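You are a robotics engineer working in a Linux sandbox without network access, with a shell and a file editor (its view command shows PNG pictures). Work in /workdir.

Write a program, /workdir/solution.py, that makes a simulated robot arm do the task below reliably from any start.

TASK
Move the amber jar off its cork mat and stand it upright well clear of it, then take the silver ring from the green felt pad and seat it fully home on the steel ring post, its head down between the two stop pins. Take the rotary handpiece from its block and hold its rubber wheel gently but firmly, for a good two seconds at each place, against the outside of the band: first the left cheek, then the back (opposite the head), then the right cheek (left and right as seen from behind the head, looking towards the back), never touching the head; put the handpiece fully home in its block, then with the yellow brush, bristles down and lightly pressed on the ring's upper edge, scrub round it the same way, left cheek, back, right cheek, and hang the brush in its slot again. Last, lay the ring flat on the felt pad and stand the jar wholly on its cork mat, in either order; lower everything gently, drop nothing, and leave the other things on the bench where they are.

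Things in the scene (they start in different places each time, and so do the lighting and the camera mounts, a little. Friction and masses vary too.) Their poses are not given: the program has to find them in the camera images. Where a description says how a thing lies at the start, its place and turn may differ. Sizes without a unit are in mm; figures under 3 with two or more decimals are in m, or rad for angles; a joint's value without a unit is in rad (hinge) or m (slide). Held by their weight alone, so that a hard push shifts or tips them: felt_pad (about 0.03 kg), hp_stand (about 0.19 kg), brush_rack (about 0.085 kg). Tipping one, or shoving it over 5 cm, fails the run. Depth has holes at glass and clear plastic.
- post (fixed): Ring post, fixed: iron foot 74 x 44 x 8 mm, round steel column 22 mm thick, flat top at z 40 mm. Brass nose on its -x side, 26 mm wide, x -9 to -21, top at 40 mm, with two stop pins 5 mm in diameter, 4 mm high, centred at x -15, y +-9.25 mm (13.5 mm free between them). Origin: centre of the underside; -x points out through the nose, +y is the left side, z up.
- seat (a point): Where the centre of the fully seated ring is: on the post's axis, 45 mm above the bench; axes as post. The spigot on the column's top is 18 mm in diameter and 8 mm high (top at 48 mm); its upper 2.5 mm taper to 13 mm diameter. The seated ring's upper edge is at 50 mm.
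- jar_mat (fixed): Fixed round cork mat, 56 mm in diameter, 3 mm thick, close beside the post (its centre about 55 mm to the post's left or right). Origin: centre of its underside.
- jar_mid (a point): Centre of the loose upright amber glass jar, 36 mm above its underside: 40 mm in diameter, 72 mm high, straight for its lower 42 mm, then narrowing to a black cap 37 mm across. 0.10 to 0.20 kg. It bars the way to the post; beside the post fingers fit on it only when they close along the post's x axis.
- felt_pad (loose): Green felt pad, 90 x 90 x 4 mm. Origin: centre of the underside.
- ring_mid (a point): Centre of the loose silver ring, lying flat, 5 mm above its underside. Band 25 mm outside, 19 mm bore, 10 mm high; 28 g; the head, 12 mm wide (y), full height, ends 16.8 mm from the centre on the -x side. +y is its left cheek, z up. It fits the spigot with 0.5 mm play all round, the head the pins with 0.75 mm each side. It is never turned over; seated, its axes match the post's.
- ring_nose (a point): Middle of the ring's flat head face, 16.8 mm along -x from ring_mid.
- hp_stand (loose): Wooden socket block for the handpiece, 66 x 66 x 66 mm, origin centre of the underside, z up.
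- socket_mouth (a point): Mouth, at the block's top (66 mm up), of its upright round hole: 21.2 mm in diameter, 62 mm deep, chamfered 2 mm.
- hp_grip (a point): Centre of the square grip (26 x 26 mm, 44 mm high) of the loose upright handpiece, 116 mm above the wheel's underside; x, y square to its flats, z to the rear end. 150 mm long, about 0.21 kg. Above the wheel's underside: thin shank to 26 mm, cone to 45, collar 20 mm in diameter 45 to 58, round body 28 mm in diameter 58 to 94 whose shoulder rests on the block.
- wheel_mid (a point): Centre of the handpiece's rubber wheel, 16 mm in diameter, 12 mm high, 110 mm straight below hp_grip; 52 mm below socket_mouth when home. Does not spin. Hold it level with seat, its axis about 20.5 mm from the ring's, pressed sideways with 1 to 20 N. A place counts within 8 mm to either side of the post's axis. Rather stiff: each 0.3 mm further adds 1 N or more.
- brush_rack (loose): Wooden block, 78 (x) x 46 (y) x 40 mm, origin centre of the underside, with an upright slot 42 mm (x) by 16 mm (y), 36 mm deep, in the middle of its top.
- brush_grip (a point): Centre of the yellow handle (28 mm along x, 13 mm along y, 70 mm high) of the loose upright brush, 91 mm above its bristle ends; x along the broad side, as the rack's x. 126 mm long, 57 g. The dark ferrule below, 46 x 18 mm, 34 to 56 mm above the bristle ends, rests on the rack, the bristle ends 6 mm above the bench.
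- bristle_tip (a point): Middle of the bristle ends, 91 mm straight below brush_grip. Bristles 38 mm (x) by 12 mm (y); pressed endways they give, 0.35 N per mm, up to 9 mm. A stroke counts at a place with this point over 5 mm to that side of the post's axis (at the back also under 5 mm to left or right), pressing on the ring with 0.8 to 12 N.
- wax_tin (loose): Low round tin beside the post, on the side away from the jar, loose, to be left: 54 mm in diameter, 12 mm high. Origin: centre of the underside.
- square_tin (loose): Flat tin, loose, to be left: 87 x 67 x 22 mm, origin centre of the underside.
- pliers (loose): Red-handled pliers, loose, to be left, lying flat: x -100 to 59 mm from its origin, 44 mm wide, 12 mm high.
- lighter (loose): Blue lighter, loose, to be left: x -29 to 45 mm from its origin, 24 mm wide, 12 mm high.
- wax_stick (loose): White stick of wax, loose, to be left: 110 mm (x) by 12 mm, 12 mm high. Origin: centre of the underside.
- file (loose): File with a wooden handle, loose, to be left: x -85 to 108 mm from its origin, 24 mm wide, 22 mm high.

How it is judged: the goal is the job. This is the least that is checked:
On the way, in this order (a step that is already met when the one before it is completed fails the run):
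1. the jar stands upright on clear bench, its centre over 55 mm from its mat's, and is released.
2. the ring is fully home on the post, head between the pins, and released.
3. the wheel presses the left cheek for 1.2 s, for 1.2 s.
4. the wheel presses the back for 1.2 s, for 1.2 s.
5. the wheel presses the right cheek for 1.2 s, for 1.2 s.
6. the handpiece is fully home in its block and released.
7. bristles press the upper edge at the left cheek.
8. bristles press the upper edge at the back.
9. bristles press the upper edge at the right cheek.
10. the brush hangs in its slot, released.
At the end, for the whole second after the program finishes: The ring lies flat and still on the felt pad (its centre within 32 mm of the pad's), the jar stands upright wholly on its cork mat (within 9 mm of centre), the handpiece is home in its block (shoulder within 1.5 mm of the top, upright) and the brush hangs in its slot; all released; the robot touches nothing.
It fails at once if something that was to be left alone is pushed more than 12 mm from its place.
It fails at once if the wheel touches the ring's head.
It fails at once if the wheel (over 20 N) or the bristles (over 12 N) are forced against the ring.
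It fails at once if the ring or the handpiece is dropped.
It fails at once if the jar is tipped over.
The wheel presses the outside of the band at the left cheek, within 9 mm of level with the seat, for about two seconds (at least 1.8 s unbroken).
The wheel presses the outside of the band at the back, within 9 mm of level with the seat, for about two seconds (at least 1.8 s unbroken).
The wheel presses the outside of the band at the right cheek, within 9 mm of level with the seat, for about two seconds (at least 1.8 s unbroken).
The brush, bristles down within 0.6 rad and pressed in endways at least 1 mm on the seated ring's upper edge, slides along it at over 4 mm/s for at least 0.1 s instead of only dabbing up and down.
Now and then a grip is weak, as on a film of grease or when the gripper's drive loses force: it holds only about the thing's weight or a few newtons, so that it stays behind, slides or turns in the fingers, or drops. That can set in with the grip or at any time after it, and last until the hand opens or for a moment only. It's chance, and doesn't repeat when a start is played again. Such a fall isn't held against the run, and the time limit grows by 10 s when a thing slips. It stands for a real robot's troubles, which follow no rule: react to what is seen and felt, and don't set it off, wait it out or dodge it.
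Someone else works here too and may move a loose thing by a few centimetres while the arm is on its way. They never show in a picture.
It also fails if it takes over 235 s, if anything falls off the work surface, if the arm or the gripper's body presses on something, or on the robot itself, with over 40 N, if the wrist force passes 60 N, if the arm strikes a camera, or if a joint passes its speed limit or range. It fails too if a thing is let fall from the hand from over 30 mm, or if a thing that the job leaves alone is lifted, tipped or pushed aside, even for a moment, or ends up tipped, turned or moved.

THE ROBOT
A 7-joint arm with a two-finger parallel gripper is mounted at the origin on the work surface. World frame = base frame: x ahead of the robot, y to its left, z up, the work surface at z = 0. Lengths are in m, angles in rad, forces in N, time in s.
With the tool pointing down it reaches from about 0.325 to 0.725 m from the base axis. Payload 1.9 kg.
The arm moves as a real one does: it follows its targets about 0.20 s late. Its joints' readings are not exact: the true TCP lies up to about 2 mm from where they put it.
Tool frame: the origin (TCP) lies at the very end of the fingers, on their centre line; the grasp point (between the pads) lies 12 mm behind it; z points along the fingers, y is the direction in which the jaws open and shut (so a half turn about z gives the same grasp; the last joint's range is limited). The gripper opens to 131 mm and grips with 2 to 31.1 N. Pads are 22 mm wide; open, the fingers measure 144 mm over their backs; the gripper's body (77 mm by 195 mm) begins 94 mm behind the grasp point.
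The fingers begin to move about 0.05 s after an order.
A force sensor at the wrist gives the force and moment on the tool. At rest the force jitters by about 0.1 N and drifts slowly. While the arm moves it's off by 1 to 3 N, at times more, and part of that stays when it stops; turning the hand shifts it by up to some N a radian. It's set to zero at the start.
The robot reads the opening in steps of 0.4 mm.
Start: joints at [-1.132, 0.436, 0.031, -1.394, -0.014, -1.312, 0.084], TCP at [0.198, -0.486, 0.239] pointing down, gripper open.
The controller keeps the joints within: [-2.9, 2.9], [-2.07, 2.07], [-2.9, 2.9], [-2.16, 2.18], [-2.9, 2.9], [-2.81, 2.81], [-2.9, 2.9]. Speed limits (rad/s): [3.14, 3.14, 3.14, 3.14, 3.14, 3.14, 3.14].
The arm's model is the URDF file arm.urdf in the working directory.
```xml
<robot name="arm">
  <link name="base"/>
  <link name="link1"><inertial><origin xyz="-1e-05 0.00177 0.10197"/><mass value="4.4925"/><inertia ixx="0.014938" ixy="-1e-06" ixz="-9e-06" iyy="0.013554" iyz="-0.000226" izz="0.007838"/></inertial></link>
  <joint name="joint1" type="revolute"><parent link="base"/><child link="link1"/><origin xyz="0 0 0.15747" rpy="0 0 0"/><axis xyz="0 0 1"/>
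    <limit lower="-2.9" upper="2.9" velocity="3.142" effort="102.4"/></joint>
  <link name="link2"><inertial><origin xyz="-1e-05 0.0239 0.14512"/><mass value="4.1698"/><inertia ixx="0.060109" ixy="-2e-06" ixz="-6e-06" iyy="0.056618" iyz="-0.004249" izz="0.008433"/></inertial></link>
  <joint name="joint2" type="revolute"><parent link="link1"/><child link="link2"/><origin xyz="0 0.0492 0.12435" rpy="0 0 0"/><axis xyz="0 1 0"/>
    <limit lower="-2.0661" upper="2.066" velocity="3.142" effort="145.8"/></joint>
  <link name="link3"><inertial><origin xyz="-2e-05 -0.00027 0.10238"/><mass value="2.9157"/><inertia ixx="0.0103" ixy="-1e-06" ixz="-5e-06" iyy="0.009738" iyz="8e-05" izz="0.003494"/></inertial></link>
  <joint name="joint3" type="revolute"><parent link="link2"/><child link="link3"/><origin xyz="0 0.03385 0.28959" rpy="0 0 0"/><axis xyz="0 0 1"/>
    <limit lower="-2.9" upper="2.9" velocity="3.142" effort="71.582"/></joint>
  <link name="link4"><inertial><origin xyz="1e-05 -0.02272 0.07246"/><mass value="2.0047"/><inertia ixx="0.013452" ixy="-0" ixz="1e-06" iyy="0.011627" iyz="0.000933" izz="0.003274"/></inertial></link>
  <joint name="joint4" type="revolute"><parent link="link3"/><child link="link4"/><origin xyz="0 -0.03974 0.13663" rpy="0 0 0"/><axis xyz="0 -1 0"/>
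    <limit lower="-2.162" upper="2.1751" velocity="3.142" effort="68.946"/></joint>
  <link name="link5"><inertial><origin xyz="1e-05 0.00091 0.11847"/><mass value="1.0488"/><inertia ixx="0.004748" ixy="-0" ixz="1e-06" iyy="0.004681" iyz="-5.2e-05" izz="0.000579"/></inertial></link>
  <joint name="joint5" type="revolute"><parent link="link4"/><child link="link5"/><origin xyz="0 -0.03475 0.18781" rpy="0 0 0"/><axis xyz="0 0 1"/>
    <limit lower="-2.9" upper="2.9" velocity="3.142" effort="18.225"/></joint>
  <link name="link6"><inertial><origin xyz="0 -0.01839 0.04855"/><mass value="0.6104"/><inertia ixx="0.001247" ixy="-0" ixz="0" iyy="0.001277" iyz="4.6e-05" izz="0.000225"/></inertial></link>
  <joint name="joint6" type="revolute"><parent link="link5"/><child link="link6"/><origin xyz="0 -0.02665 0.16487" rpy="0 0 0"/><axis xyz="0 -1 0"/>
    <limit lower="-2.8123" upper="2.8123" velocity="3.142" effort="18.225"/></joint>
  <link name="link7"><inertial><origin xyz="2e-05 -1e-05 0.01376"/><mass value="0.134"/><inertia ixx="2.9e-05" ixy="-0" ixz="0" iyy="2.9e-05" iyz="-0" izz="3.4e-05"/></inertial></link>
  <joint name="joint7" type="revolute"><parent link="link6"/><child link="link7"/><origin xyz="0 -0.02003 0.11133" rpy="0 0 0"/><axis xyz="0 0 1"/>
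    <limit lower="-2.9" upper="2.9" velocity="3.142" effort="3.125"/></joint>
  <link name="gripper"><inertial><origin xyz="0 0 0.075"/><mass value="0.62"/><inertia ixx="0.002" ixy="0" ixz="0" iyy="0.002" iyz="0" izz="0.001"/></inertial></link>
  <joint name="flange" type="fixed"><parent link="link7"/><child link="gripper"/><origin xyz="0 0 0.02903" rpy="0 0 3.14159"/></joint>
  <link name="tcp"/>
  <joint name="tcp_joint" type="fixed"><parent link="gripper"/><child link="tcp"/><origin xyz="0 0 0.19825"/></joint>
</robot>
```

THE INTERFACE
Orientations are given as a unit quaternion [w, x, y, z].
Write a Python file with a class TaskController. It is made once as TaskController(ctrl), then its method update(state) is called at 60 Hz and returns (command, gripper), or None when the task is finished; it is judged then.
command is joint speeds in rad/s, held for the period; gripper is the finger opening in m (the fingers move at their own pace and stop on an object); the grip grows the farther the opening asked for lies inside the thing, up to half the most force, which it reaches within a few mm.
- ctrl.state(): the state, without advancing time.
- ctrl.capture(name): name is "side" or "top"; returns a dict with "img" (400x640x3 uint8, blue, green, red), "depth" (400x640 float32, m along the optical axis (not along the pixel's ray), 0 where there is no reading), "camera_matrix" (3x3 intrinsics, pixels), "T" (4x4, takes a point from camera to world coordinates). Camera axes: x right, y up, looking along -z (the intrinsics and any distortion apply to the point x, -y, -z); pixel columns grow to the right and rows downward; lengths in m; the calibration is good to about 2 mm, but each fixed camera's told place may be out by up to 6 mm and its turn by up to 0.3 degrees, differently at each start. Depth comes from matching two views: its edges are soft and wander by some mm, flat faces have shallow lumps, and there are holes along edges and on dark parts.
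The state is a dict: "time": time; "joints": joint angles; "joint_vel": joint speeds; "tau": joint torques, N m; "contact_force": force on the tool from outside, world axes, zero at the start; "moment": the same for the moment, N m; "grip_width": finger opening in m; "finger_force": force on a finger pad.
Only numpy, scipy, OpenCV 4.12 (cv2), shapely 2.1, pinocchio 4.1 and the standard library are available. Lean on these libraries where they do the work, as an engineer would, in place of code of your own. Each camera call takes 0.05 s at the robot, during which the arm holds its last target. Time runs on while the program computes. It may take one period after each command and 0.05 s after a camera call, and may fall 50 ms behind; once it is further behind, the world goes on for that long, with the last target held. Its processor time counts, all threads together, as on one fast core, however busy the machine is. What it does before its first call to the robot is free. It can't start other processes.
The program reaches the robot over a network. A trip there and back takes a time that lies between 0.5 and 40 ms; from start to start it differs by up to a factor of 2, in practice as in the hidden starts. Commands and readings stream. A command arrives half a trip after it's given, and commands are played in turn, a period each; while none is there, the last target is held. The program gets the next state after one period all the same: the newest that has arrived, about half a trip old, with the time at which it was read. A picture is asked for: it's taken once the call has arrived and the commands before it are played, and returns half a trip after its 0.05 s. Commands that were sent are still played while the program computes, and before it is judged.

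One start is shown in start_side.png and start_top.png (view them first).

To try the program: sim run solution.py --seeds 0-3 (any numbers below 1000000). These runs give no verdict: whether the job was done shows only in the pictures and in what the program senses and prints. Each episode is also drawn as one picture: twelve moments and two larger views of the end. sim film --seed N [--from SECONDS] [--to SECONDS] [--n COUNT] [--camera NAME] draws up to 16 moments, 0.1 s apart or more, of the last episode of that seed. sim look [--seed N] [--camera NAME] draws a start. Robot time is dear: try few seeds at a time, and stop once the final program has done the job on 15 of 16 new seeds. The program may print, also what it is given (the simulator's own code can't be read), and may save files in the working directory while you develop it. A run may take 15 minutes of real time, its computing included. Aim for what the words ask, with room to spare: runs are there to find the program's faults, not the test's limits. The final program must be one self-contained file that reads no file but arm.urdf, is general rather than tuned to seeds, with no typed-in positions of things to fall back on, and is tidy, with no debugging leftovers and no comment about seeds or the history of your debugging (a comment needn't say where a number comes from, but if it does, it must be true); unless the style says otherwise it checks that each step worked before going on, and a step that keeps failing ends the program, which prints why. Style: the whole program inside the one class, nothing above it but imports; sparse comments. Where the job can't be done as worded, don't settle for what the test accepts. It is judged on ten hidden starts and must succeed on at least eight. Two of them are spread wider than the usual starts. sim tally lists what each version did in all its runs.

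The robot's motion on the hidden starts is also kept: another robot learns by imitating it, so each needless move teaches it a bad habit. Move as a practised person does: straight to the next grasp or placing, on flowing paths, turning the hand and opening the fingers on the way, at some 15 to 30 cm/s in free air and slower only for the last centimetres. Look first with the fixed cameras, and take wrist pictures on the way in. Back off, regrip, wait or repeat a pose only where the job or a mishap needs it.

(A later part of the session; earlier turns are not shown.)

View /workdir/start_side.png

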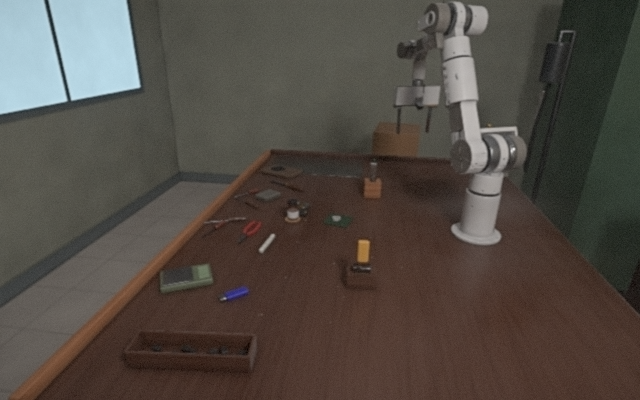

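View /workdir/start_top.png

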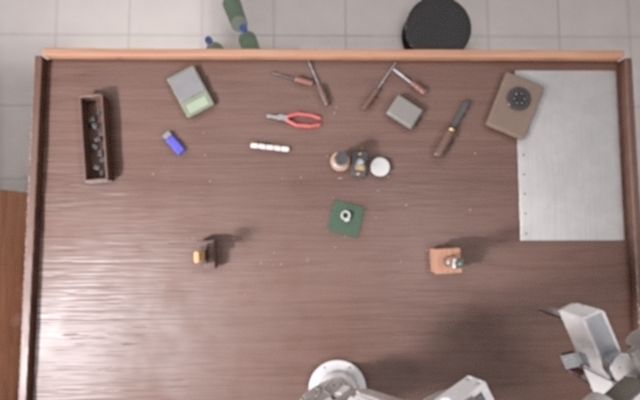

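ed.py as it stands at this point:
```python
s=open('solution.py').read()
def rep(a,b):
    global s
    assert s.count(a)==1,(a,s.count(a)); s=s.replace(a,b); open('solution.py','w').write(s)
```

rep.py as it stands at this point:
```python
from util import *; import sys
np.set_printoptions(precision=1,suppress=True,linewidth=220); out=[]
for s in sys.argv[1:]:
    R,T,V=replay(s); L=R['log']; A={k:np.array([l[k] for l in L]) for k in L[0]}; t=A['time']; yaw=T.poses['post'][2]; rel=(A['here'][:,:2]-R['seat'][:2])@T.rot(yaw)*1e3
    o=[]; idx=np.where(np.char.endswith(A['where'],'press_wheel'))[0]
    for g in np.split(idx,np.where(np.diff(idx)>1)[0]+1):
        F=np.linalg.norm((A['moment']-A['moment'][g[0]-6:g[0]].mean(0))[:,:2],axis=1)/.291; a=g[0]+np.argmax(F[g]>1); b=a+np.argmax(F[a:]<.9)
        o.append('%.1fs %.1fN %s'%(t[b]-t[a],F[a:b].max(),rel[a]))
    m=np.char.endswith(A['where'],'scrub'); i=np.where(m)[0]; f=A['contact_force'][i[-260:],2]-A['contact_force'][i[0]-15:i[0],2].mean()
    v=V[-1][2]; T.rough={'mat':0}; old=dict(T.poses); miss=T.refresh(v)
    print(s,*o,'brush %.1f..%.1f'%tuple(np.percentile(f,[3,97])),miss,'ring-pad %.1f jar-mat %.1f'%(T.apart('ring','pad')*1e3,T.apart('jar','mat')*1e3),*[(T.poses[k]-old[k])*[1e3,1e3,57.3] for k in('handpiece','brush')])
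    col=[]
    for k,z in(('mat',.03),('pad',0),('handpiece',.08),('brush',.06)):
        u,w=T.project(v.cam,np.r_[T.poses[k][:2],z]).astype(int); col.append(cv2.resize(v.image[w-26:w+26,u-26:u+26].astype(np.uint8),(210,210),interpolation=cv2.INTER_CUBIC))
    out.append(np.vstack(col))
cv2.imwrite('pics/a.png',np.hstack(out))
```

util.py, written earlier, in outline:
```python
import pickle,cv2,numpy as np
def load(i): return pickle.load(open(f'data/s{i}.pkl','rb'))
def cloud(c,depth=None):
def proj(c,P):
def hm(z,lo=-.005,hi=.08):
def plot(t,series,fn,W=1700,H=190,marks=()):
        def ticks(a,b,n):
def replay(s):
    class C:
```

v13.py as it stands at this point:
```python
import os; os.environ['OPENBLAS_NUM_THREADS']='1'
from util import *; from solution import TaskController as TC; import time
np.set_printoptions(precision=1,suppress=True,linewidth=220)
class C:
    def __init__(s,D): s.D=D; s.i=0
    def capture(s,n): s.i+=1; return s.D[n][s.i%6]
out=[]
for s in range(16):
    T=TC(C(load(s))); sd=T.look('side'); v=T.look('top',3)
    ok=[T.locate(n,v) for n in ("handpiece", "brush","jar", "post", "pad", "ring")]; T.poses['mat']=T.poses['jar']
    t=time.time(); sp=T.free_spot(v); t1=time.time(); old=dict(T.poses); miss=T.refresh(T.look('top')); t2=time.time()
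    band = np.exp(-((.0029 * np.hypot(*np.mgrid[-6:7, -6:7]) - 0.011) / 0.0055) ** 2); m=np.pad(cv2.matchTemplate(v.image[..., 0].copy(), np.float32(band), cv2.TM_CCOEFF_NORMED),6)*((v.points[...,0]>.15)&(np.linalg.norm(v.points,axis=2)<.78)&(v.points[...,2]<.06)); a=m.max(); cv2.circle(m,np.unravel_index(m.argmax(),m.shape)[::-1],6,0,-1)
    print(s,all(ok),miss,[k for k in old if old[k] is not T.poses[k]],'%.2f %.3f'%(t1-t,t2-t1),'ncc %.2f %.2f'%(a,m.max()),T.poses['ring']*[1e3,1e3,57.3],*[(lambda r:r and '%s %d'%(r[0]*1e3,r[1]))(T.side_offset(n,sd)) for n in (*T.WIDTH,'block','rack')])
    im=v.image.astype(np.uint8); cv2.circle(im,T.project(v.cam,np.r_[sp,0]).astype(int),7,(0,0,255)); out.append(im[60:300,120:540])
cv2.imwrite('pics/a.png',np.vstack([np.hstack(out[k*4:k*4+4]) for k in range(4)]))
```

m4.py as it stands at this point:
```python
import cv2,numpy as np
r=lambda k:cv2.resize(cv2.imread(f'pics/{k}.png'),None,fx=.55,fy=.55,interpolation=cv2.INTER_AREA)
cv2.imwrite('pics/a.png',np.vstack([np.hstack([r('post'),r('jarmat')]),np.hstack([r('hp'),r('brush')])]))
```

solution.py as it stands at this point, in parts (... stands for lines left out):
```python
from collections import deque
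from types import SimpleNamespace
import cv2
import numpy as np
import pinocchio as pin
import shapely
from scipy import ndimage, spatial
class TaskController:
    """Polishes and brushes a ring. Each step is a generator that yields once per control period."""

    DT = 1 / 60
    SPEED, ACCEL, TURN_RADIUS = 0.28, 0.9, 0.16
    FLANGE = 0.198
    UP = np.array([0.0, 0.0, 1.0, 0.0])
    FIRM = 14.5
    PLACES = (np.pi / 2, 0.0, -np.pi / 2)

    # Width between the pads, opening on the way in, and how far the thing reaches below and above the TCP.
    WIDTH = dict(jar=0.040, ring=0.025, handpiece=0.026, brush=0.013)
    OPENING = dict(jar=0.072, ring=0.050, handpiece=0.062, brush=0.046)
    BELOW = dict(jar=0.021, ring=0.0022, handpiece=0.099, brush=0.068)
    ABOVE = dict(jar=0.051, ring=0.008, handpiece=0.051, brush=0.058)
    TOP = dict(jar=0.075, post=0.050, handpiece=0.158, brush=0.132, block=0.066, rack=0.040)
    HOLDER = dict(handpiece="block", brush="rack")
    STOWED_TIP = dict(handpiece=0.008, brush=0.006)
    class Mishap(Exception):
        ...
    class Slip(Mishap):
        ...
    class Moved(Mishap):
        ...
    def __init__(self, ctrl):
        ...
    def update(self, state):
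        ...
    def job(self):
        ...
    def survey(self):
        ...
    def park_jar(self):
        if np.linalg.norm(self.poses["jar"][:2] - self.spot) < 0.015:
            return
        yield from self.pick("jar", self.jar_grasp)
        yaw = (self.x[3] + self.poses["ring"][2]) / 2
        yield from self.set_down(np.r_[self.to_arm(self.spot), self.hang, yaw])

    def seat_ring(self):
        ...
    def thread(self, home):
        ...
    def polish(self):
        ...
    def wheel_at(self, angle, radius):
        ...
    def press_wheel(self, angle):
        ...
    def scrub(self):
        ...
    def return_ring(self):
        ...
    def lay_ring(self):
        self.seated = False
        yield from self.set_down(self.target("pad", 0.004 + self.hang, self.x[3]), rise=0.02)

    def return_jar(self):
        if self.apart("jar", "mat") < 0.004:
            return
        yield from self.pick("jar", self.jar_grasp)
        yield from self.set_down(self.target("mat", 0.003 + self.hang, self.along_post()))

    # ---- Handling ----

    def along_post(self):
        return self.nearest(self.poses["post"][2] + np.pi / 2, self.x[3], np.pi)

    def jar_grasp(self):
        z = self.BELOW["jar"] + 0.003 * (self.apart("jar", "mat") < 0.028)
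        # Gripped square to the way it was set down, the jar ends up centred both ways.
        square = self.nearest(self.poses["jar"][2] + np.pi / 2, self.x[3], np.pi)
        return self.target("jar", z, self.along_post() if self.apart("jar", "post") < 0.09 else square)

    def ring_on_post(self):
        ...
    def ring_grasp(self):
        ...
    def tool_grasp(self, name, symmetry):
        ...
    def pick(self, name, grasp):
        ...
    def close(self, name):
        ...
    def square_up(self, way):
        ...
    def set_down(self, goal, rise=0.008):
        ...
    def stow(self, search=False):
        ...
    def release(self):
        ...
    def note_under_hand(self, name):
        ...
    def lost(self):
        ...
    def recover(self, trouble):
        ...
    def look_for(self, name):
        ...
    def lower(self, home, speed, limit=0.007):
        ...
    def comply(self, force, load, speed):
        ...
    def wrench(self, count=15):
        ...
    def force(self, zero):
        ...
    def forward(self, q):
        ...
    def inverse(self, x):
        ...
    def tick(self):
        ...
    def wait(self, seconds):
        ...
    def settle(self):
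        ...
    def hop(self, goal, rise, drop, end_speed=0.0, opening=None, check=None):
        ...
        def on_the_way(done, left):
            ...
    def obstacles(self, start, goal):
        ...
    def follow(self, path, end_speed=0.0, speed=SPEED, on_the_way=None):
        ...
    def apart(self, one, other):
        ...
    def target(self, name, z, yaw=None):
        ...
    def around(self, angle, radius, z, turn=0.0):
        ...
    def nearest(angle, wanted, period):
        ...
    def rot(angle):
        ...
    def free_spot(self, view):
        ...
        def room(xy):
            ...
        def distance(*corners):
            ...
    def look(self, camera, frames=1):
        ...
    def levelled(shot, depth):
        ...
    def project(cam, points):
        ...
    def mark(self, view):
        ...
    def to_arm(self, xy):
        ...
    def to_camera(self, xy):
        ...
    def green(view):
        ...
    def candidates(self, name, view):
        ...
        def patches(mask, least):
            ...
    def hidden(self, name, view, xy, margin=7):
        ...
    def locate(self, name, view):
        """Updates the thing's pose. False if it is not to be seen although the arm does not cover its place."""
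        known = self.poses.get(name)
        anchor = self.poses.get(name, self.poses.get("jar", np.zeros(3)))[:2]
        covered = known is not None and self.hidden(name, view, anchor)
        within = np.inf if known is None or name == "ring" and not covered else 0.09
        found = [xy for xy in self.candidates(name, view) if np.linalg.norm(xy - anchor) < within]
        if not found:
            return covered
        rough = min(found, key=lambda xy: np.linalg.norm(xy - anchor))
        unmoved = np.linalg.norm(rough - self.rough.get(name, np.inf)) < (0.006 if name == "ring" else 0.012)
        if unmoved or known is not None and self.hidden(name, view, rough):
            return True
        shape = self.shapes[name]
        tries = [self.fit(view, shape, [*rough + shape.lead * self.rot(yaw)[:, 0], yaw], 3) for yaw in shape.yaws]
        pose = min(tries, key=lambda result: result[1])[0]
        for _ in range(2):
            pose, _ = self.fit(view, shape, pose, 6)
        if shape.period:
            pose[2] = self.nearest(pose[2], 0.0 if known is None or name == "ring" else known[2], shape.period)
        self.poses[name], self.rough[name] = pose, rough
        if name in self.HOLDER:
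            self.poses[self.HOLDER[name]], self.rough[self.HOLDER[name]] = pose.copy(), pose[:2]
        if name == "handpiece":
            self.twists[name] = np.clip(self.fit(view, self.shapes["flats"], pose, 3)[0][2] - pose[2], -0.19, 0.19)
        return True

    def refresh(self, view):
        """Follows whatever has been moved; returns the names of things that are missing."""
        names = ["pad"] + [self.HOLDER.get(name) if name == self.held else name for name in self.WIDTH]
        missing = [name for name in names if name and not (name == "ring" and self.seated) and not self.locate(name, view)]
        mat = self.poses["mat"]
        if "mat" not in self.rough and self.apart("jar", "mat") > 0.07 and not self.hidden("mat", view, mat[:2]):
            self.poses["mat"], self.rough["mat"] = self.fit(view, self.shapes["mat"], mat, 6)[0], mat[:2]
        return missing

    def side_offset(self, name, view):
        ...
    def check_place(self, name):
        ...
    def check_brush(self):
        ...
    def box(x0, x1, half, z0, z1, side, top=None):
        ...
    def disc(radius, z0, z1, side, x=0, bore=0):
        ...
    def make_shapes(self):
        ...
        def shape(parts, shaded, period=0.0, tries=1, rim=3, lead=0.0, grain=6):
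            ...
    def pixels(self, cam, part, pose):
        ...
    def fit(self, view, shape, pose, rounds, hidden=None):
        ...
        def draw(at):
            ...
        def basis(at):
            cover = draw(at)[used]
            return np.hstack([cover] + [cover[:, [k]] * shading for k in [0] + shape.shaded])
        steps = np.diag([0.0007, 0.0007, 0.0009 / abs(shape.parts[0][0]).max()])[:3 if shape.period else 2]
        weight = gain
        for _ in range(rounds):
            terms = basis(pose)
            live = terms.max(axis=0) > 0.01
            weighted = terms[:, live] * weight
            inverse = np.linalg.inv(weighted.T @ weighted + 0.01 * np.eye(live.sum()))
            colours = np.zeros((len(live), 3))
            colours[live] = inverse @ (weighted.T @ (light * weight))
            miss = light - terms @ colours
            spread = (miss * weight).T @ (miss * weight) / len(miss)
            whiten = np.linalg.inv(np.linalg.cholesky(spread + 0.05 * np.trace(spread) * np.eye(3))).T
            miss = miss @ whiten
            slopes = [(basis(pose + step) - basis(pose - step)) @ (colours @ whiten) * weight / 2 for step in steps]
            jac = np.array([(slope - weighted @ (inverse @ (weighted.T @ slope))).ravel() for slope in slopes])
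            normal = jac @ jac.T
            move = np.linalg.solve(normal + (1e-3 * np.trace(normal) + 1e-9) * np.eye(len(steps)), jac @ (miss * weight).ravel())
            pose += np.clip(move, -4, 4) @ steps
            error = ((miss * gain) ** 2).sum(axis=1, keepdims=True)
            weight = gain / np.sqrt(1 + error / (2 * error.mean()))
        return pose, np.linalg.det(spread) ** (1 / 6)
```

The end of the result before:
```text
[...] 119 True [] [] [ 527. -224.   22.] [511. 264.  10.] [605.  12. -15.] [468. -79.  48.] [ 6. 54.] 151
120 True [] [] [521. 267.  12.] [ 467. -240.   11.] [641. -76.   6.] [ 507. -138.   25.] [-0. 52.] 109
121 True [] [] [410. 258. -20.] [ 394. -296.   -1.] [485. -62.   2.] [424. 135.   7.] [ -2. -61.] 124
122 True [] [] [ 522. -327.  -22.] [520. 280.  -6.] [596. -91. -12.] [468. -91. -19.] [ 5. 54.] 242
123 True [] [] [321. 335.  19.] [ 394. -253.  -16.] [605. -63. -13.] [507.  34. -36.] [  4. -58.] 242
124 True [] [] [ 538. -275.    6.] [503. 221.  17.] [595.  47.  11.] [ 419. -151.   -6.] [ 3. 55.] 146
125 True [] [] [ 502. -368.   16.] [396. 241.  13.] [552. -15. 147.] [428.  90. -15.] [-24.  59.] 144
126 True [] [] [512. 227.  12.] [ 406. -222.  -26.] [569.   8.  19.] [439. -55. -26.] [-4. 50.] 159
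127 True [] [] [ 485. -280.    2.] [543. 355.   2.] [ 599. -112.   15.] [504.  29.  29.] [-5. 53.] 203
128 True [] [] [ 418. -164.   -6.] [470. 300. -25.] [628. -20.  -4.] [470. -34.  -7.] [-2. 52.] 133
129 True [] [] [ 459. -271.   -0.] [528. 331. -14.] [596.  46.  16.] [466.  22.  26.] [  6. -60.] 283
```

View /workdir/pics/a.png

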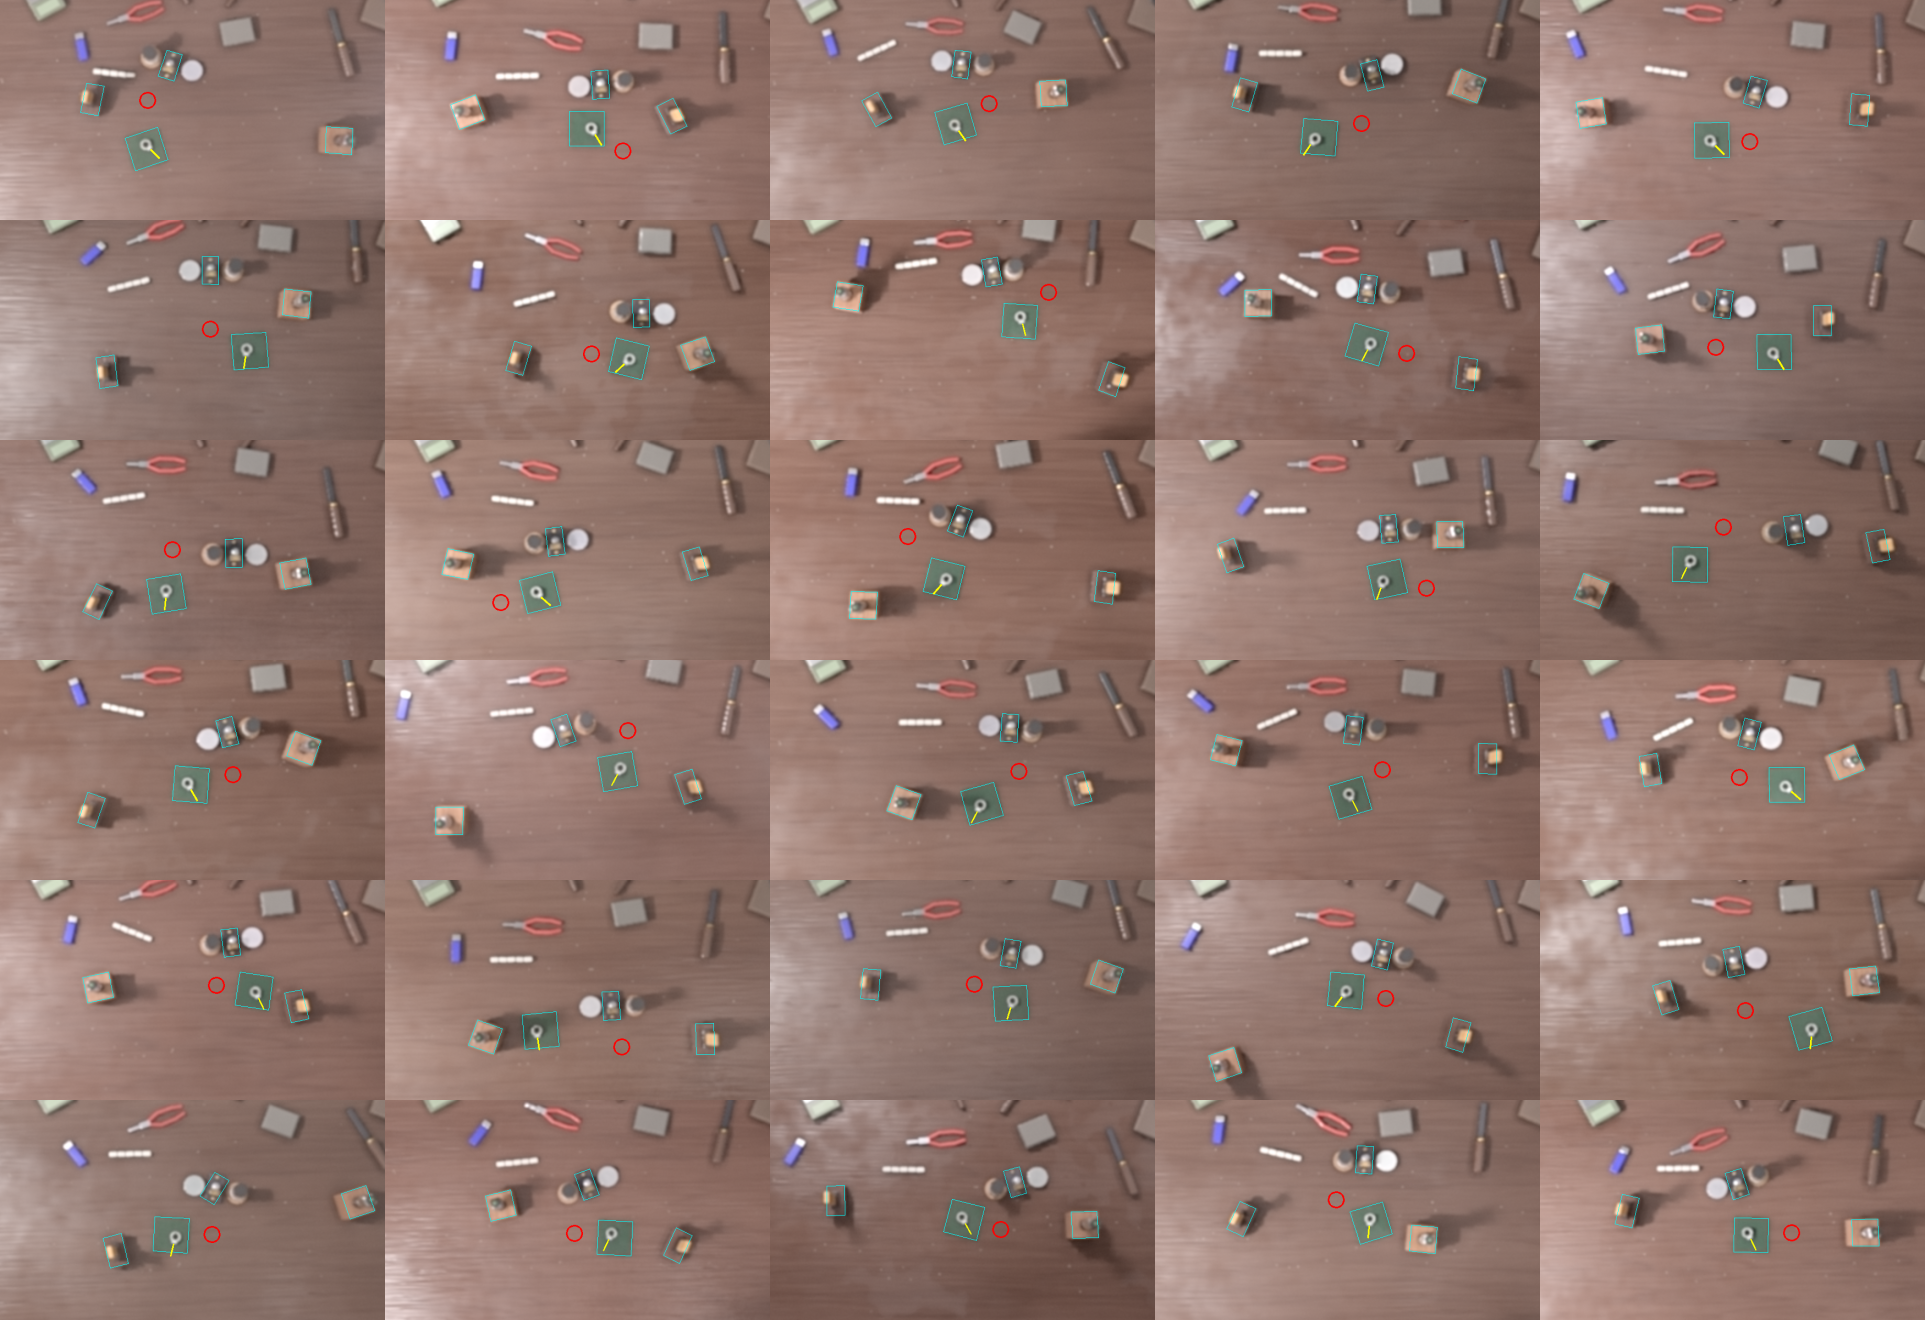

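```bash
cd /workdir; python3 - <<'E'
from ed import rep
rep('''        pose = min(tries, key=lambda result: result[1])[0]
''','''        pose = min(tries, key=lambda fit: (name == "post" and not self.brass_ahead(view, fit[0]), fit[1]))[0]
''')
rep('''    def refresh(self''','''    def brass_ahead(self, view, pose):
        """Whether a post standing so has its nose and both screws yellower than its steel spigot."""
        spots = np.array([[0, 0.048], [-0.015, 0.040], [-0.0285, 0.010], [0.0285, 0.010]])
        u, v = self.project(view.cam, np.c_[pose[:2] + spots[:, :1] * self.rot(pose[2])[:, 0], spots[:, 1]]).T
        yellow = ndimage.map_coordinates(view.image[..., 1] - view.image[..., 0], [v, u], order=1)
        return yellow[1] > yellow[0] + 8 and yellow[2:].min() > yellow[0]

    def refresh(self''')
rep("        return pose, np.linalg.det(spread) ** (1 / 6)","        return pose, np.trace(spread) / np.var(light * gain, axis=0).sum()")
rep('''    def along_post(self):
        return self.nearest(self.poses["post"][2] + np.pi / 2, self.x[3], np.pi)
''','''    def roomy(self, goal, turns):
        """The goal, turned only if the gripper's body would otherwise come down on a standing tool."""
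        tools = np.array([self.to_arm(self.poses[name][:2]) for name in self.HOLDER]) - goal[:2]
        body = shapely.box(-0.055, -0.098, 0.023, 0.098)
        turn = max((0.0, *turns), key=lambda a: min(0.03, body.distance(shapely.MultiPoint(tools @ self.rot(goal[3] + a)))))
        return goal + [0, 0, 0, turn]

    def beside_post(self, name, z):
        yaw = self.poses["post"][2]
        quarter = np.copysign(np.pi / 2, self.x[3] - yaw)
        return self.roomy(self.target(name, z, yaw + quarter), [-2 * quarter])
''')
rep('''        # Gripped square to the way it was set down, the jar ends up centred both ways.
        square = self.nearest(self.poses["jar"][2] + np.pi / 2, self.x[3], np.pi)
        return self.target("jar", z, self.along_post() if self.apart("jar", "post") < 0.09 else square)
''','''        if self.apart("jar", "post") < 0.09:
            return self.beside_post("jar", z)
        # Gripped square to the way it was set down, the jar ends up centred both ways.
        square = self.nearest(self.poses["jar"][2] + np.pi / 2, self.x[3], np.pi)
        return self.roomy(self.target("jar", z, square), self.TURNS)
''')
rep('self.target("mat", 0.003 + self.hang, self.along_post())','self.beside_post("mat", 0.003 + self.hang)')
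rep('self.set_down(self.target("pad", 0.004 + self.hang, self.x[3]), rise','self.set_down(self.roomy(self.target("pad", 0.004 + self.hang, self.x[3]), self.TURNS), rise')
rep("self.set_down(np.r_[self.to_arm(self.spot), self.hang, yaw])","self.set_down(self.roomy(np.r_[self.to_arm(self.spot), self.hang, yaw], self.TURNS))")
rep("-np.pi / 2)\n\n    # Width","-np.pi / 2)\n    TURNS = (0.4, -0.4, 0.8, -0.8, 1.2, -1.2)\n\n    # Width")
E
cat > v19.py <<'E'
import os; os.environ['OPENBLAS_NUM_THREADS']='1'
from util import *; from solution import TaskController as TC
from multiprocessing import Pool
np.set_printoptions(precision=1,suppress=True,linewidth=220)
class C:
    def __init__(s,D): s.D=D; s.i=0
    def capture(s,n): s.i+=1; return s.D[n][s.i%len(s.D[n])]
N=("handpiece", "brush","jar", "post", "pad", "ring")
def f(s):
    T=TC(C(load(s))); v=T.look('top',3); fit=T.fit; o=[s]
    for n in N:
        rec=[]; T.fit=lambda *a:(rec.append(fit(*a)),rec[-1])[1]; T.locate(n,v); sh=T.shapes[n]; p=T.poses[n]
        if n in('jar','pad'): continue
        rec=rec[:len(sh.yaws)]; d=lambda r:abs(T.nearest(r[0][2],p[2],sh.period)-p[2])
        ok=[r for r in rec if n!='post' or T.brass_ahead(v,r[0])]
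        o.append('%s %.2f/%.2f'%(n[:4],min([r[1] for r in ok if d(r)<.15],default=9),min([r[1] for r in ok if d(r)>.25],default=9)))
    p=T.poses['post']; a=np.linspace(.045,-.045,151); X,Y=np.meshgrid(a,a,indexing='ij'); xy=np.dstack([X,Y])@T.rot(p[2]).T+p[:2]
    im=cv2.remap(v.image,T.project(v.cam,np.dstack([xy,X*0+.01])).astype(np.float32),None,cv2.INTER_CUBIC).clip(0,255).astype(np.uint8); im[::3,75]=(0,0,255); im[[27,123],70:81]=(0,0,255)
    return o+[p*[1e3,1e3,57.3],(T.poses['jar']-p)[:2]@T.rot(p[2])*1e3],im
R=Pool(4).map(f,[*range(16),*range(100,130)])
for o,_ in R: print(*o)
out=[r[1] for r in R]; out+=[out[0]*0]*2
cv2.imwrite('pics/a.png',np.vstack([np.hstack(out[k*12:k*12+12]) for k in range(4)]))
E
python3 v19.py
```

View /workdir/pics/a.png

```text
0 hand 0.00/0.00 brus 0.00/0.01 post 0.01/9.00 ring 0.00/0.07 [588.6  60.  -19.5] [  0.7 -56.8]
1 hand 0.01/0.01 brus 0.00/0.01 post 0.02/0.02 ring 0.01/0.05 [596.   18.1  16.8] [  2.1 -62.8]
2 hand 0.00/0.00 brus 0.00/0.02 post 0.02/0.03 ring 0.01/0.05 [616.1 -17.7 -16.6] [  0.1 -60.4]
3 hand 0.01/0.02 brus 0.00/0.01 post 0.01/0.03 ring 0.01/0.07 [520.5  10.1   2.8] [  4.2 -61.9]
4 hand 0.00/0.01 brus 0.00/0.01 post 0.02/0.03 ring 0.01/0.04 [654.5 -74.4 -16.6] [  7.9 -58. ]
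5 hand 0.00/0.01 brus 0.00/0.00 post 0.01/0.02 ring 0.01/0.07 [612.3  36.7  -8.3] [-1.2 55.7]
6 hand 0.00/0.01 brus 0.00/0.01 post 0.01/0.02 ring 0.01/0.06 [538.1 -78.7  -4.4] [ 9.5 55.1]
7 hand 0.00/0.00 brus 0.00/0.01 post 0.01/0.04 ring 0.00/0.03 [526.7  81.6 -10.2] [  4.1 -61. ]
8 hand 0.00/0.01 brus 0.00/0.01 post 0.02/0.02 ring 0.01/0.05 [571.8  45.   12.5] [ 4.3 54.2]
9 hand 0.00/0.00 brus 0.00/0.01 post 0.01/0.03 ring 0.01/0.05 [576.2 -77.5  11.3] [ 4.3 55.4]
10 hand 0.00/0.01 brus 0.00/0.02 post 0.02/9.00 ring 0.01/0.05 [ 546.4 -140.5  -13.8] [  0.5 -57.5]
11 hand 0.00/0.00 brus 0.00/0.01 post 0.02/9.00 ring 0.01/0.06 [607.9  61.4 -19.1] [-2.1 54. ]
12 hand 0.00/0.01 brus 0.00/0.01 post 0.01/9.00 ring 0.01/0.06 [582.6 113.2 -13.1] [  2.  -58.3]
13 hand 0.00/0.01 brus 0.00/0.02 post 0.01/9.00 ring 0.00/0.06 [648.1  20.   -8.8] [  5.8 -57.2]
14 hand 0.00/0.01 brus 0.00/0.01 post 0.01/0.02 ring 0.01/0.07 [558.9  18.2  14.7] [ 1.5 52.7]
15 hand 0.00/0.01 brus 0.01/0.01 post 0.01/0.03 ring 0.01/0.07 [603.2  41.5 -18. ] [ 5.  51.9]
100 hand 0.01/0.01 brus 0.00/0.01 post 0.01/0.03 ring 0.01/0.05 [635.7  71.7 -18.7] [10.7 56.8]
101 hand 0.00/0.01 brus 0.00/0.01 post 0.01/0.03 ring 0.01/0.06 [561.1  -4.2   3.7] [  4.7 -60.3]
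102 hand 0.01/0.01 brus 0.00/0.01 post 0.01/0.02 ring 0.01/0.05 [646.1  20.7  -8.1] [ 10.  -59.9]
103 hand 0.01/0.01 brus 0.00/0.01 post 9.00/9.00 ring 0.01/0.03 [592.2 -31.5  14.8] [ 8.2 50.3]
104 hand 0.00/0.00 brus 0.01/0.01 post 0.01/9.00 ring 0.00/0.07 [557.3 -33.  -16. ] [ 0.4 51.5]
105 hand 0.00/0.01 brus 0.00/0.01 post 0.01/9.00 ring 0.01/0.05 [675.2   5.1   0.2] [  1.7 -61.7]
106 hand 0.00/0.01 brus 0.00/0.01 post 0.01/0.03 ring 0.01/0.03 [ 554.3 -131.1   -0.7] [ 4.4 50.8]
107 hand 0.00/0.01 brus 0.00/0.01 post 0.01/0.03 ring 0.00/0.05 [654.2 -58.3   9.5] [ -4.  -57.3]
108 hand 0.00/0.01 brus 0.00/0.01 post 0.01/9.00 ring 0.01/0.07 [648.5  -5.2  -6.1] [ -2.1 -57.9]
109 hand 0.00/0.01 brus 0.00/0.01 post 0.01/0.03 ring 0.01/0.05 [575.   42.6  -5.8] [ 1.1 53.9]
110 hand 0.01/0.01 brus 0.00/0.01 post 0.01/0.02 ring 0.01/0.09 [511.9 -54.    0.2] [-2.  54.2]
111 hand 0.00/0.01 brus 0.01/0.02 post 0.01/9.00 ring 0.01/0.04 [547.9  83.1   5.8] [ 3.  51.7]
112 hand 0.00/0.00 brus 0.01/0.01 post 0.01/0.03 ring 0.01/0.06 [574.5  43.1 -19.3] [-0.4 56.5]
113 hand 0.01/0.01 brus 0.01/0.01 post 0.02/0.04 ring 0.01/0.04 [580.1 -52.6   4. ] [ -5.3 -61.1]
114 hand 0.00/0.01 brus 0.00/0.01 post 0.01/9.00 ring 0.01/0.04 [ 551.6 -121.8    8.9] [ 0.3 51.9]
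115 hand 0.00/0.01 brus 0.00/0.01 post 0.02/0.02 ring 0.01/0.07 [588.8 -52.4  13.1] [ -5.3 -60.9]
116 hand 0.00/0.01 brus 0.00/0.02 post 0.01/0.06 ring 0.01/0.05 [605.4  69.9  17.2] [ -0.4 -62.8]
117 hand 0.00/0.01 brus 0.01/0.02 post 0.01/0.02 ring 0.01/0.05 [643.  -79.1  -5.2] [ -1.2 -59.4]
118 hand 0.00/0.00 brus 0.01/0.01 post 0.02/9.00 ring 0.01/0.05 [614.6  39.2 -11.3] [  0.6 -59.6]
119 hand 0.01/0.01 brus 0.00/0.00 post 0.01/0.03 ring 0.00/0.06 [605.2  12.1 -14.6] [ 6.5 53.9]
120 hand 0.00/0.01 brus 0.00/0.01 post 0.01/0.03 ring 0.00/0.05 [640.9 -76.5   6.1] [-0.1 51.9]
121 hand 0.00/0.01 brus 0.01/0.02 post 0.01/9.00 ring 0.01/0.03 [484.5 -61.8   2.1] [ -2.1 -61.5]
122 hand 0.01/0.01 brus 0.00/0.01 post 0.01/9.00 ring 0.01/0.05 [595.6 -90.8 -12.1] [ 4.9 53.5]
123 hand 0.00/0.01 brus 0.00/0.02 post 0.01/9.00 ring 0.00/0.04 [605.2 -62.5 -12.6] [  4.1 -57.8]
124 hand 0.00/0.01 brus 0.00/0.01 post 0.01/0.03 ring 0.01/0.06 [595.   47.   10.7] [ 3.2 55.3]
125 hand 0.01/0.02 brus 0.00/0.01 post 0.03/0.03 ring 0.01/0.06 [553.1 -16.1 -13.4] [  1.2 -63. ]
126 hand 0.00/0.00 brus 0.00/0.01 post 0.01/0.03 ring 0.01/0.06 [568.8   7.9  19.3] [-3.9 50.5]
127 hand 0.00/0.00 brus 0.01/0.01 post 0.01/9.00 ring 0.00/0.06 [ 598.9 -112.4   15.4] [-4.5 52.7]
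128 hand 0.01/0.01 brus 0.00/0.00 post 0.01/0.02 ring 0.01/0.04 [627.6 -19.7  -3.6] [-1.6 52.2]
129 hand 0.01/0.01 brus 0.00/0.01 post 0.02/0.04 ring 0.01/0.05 [595.8  45.7  16.3] [  6.3 -60.5]
```

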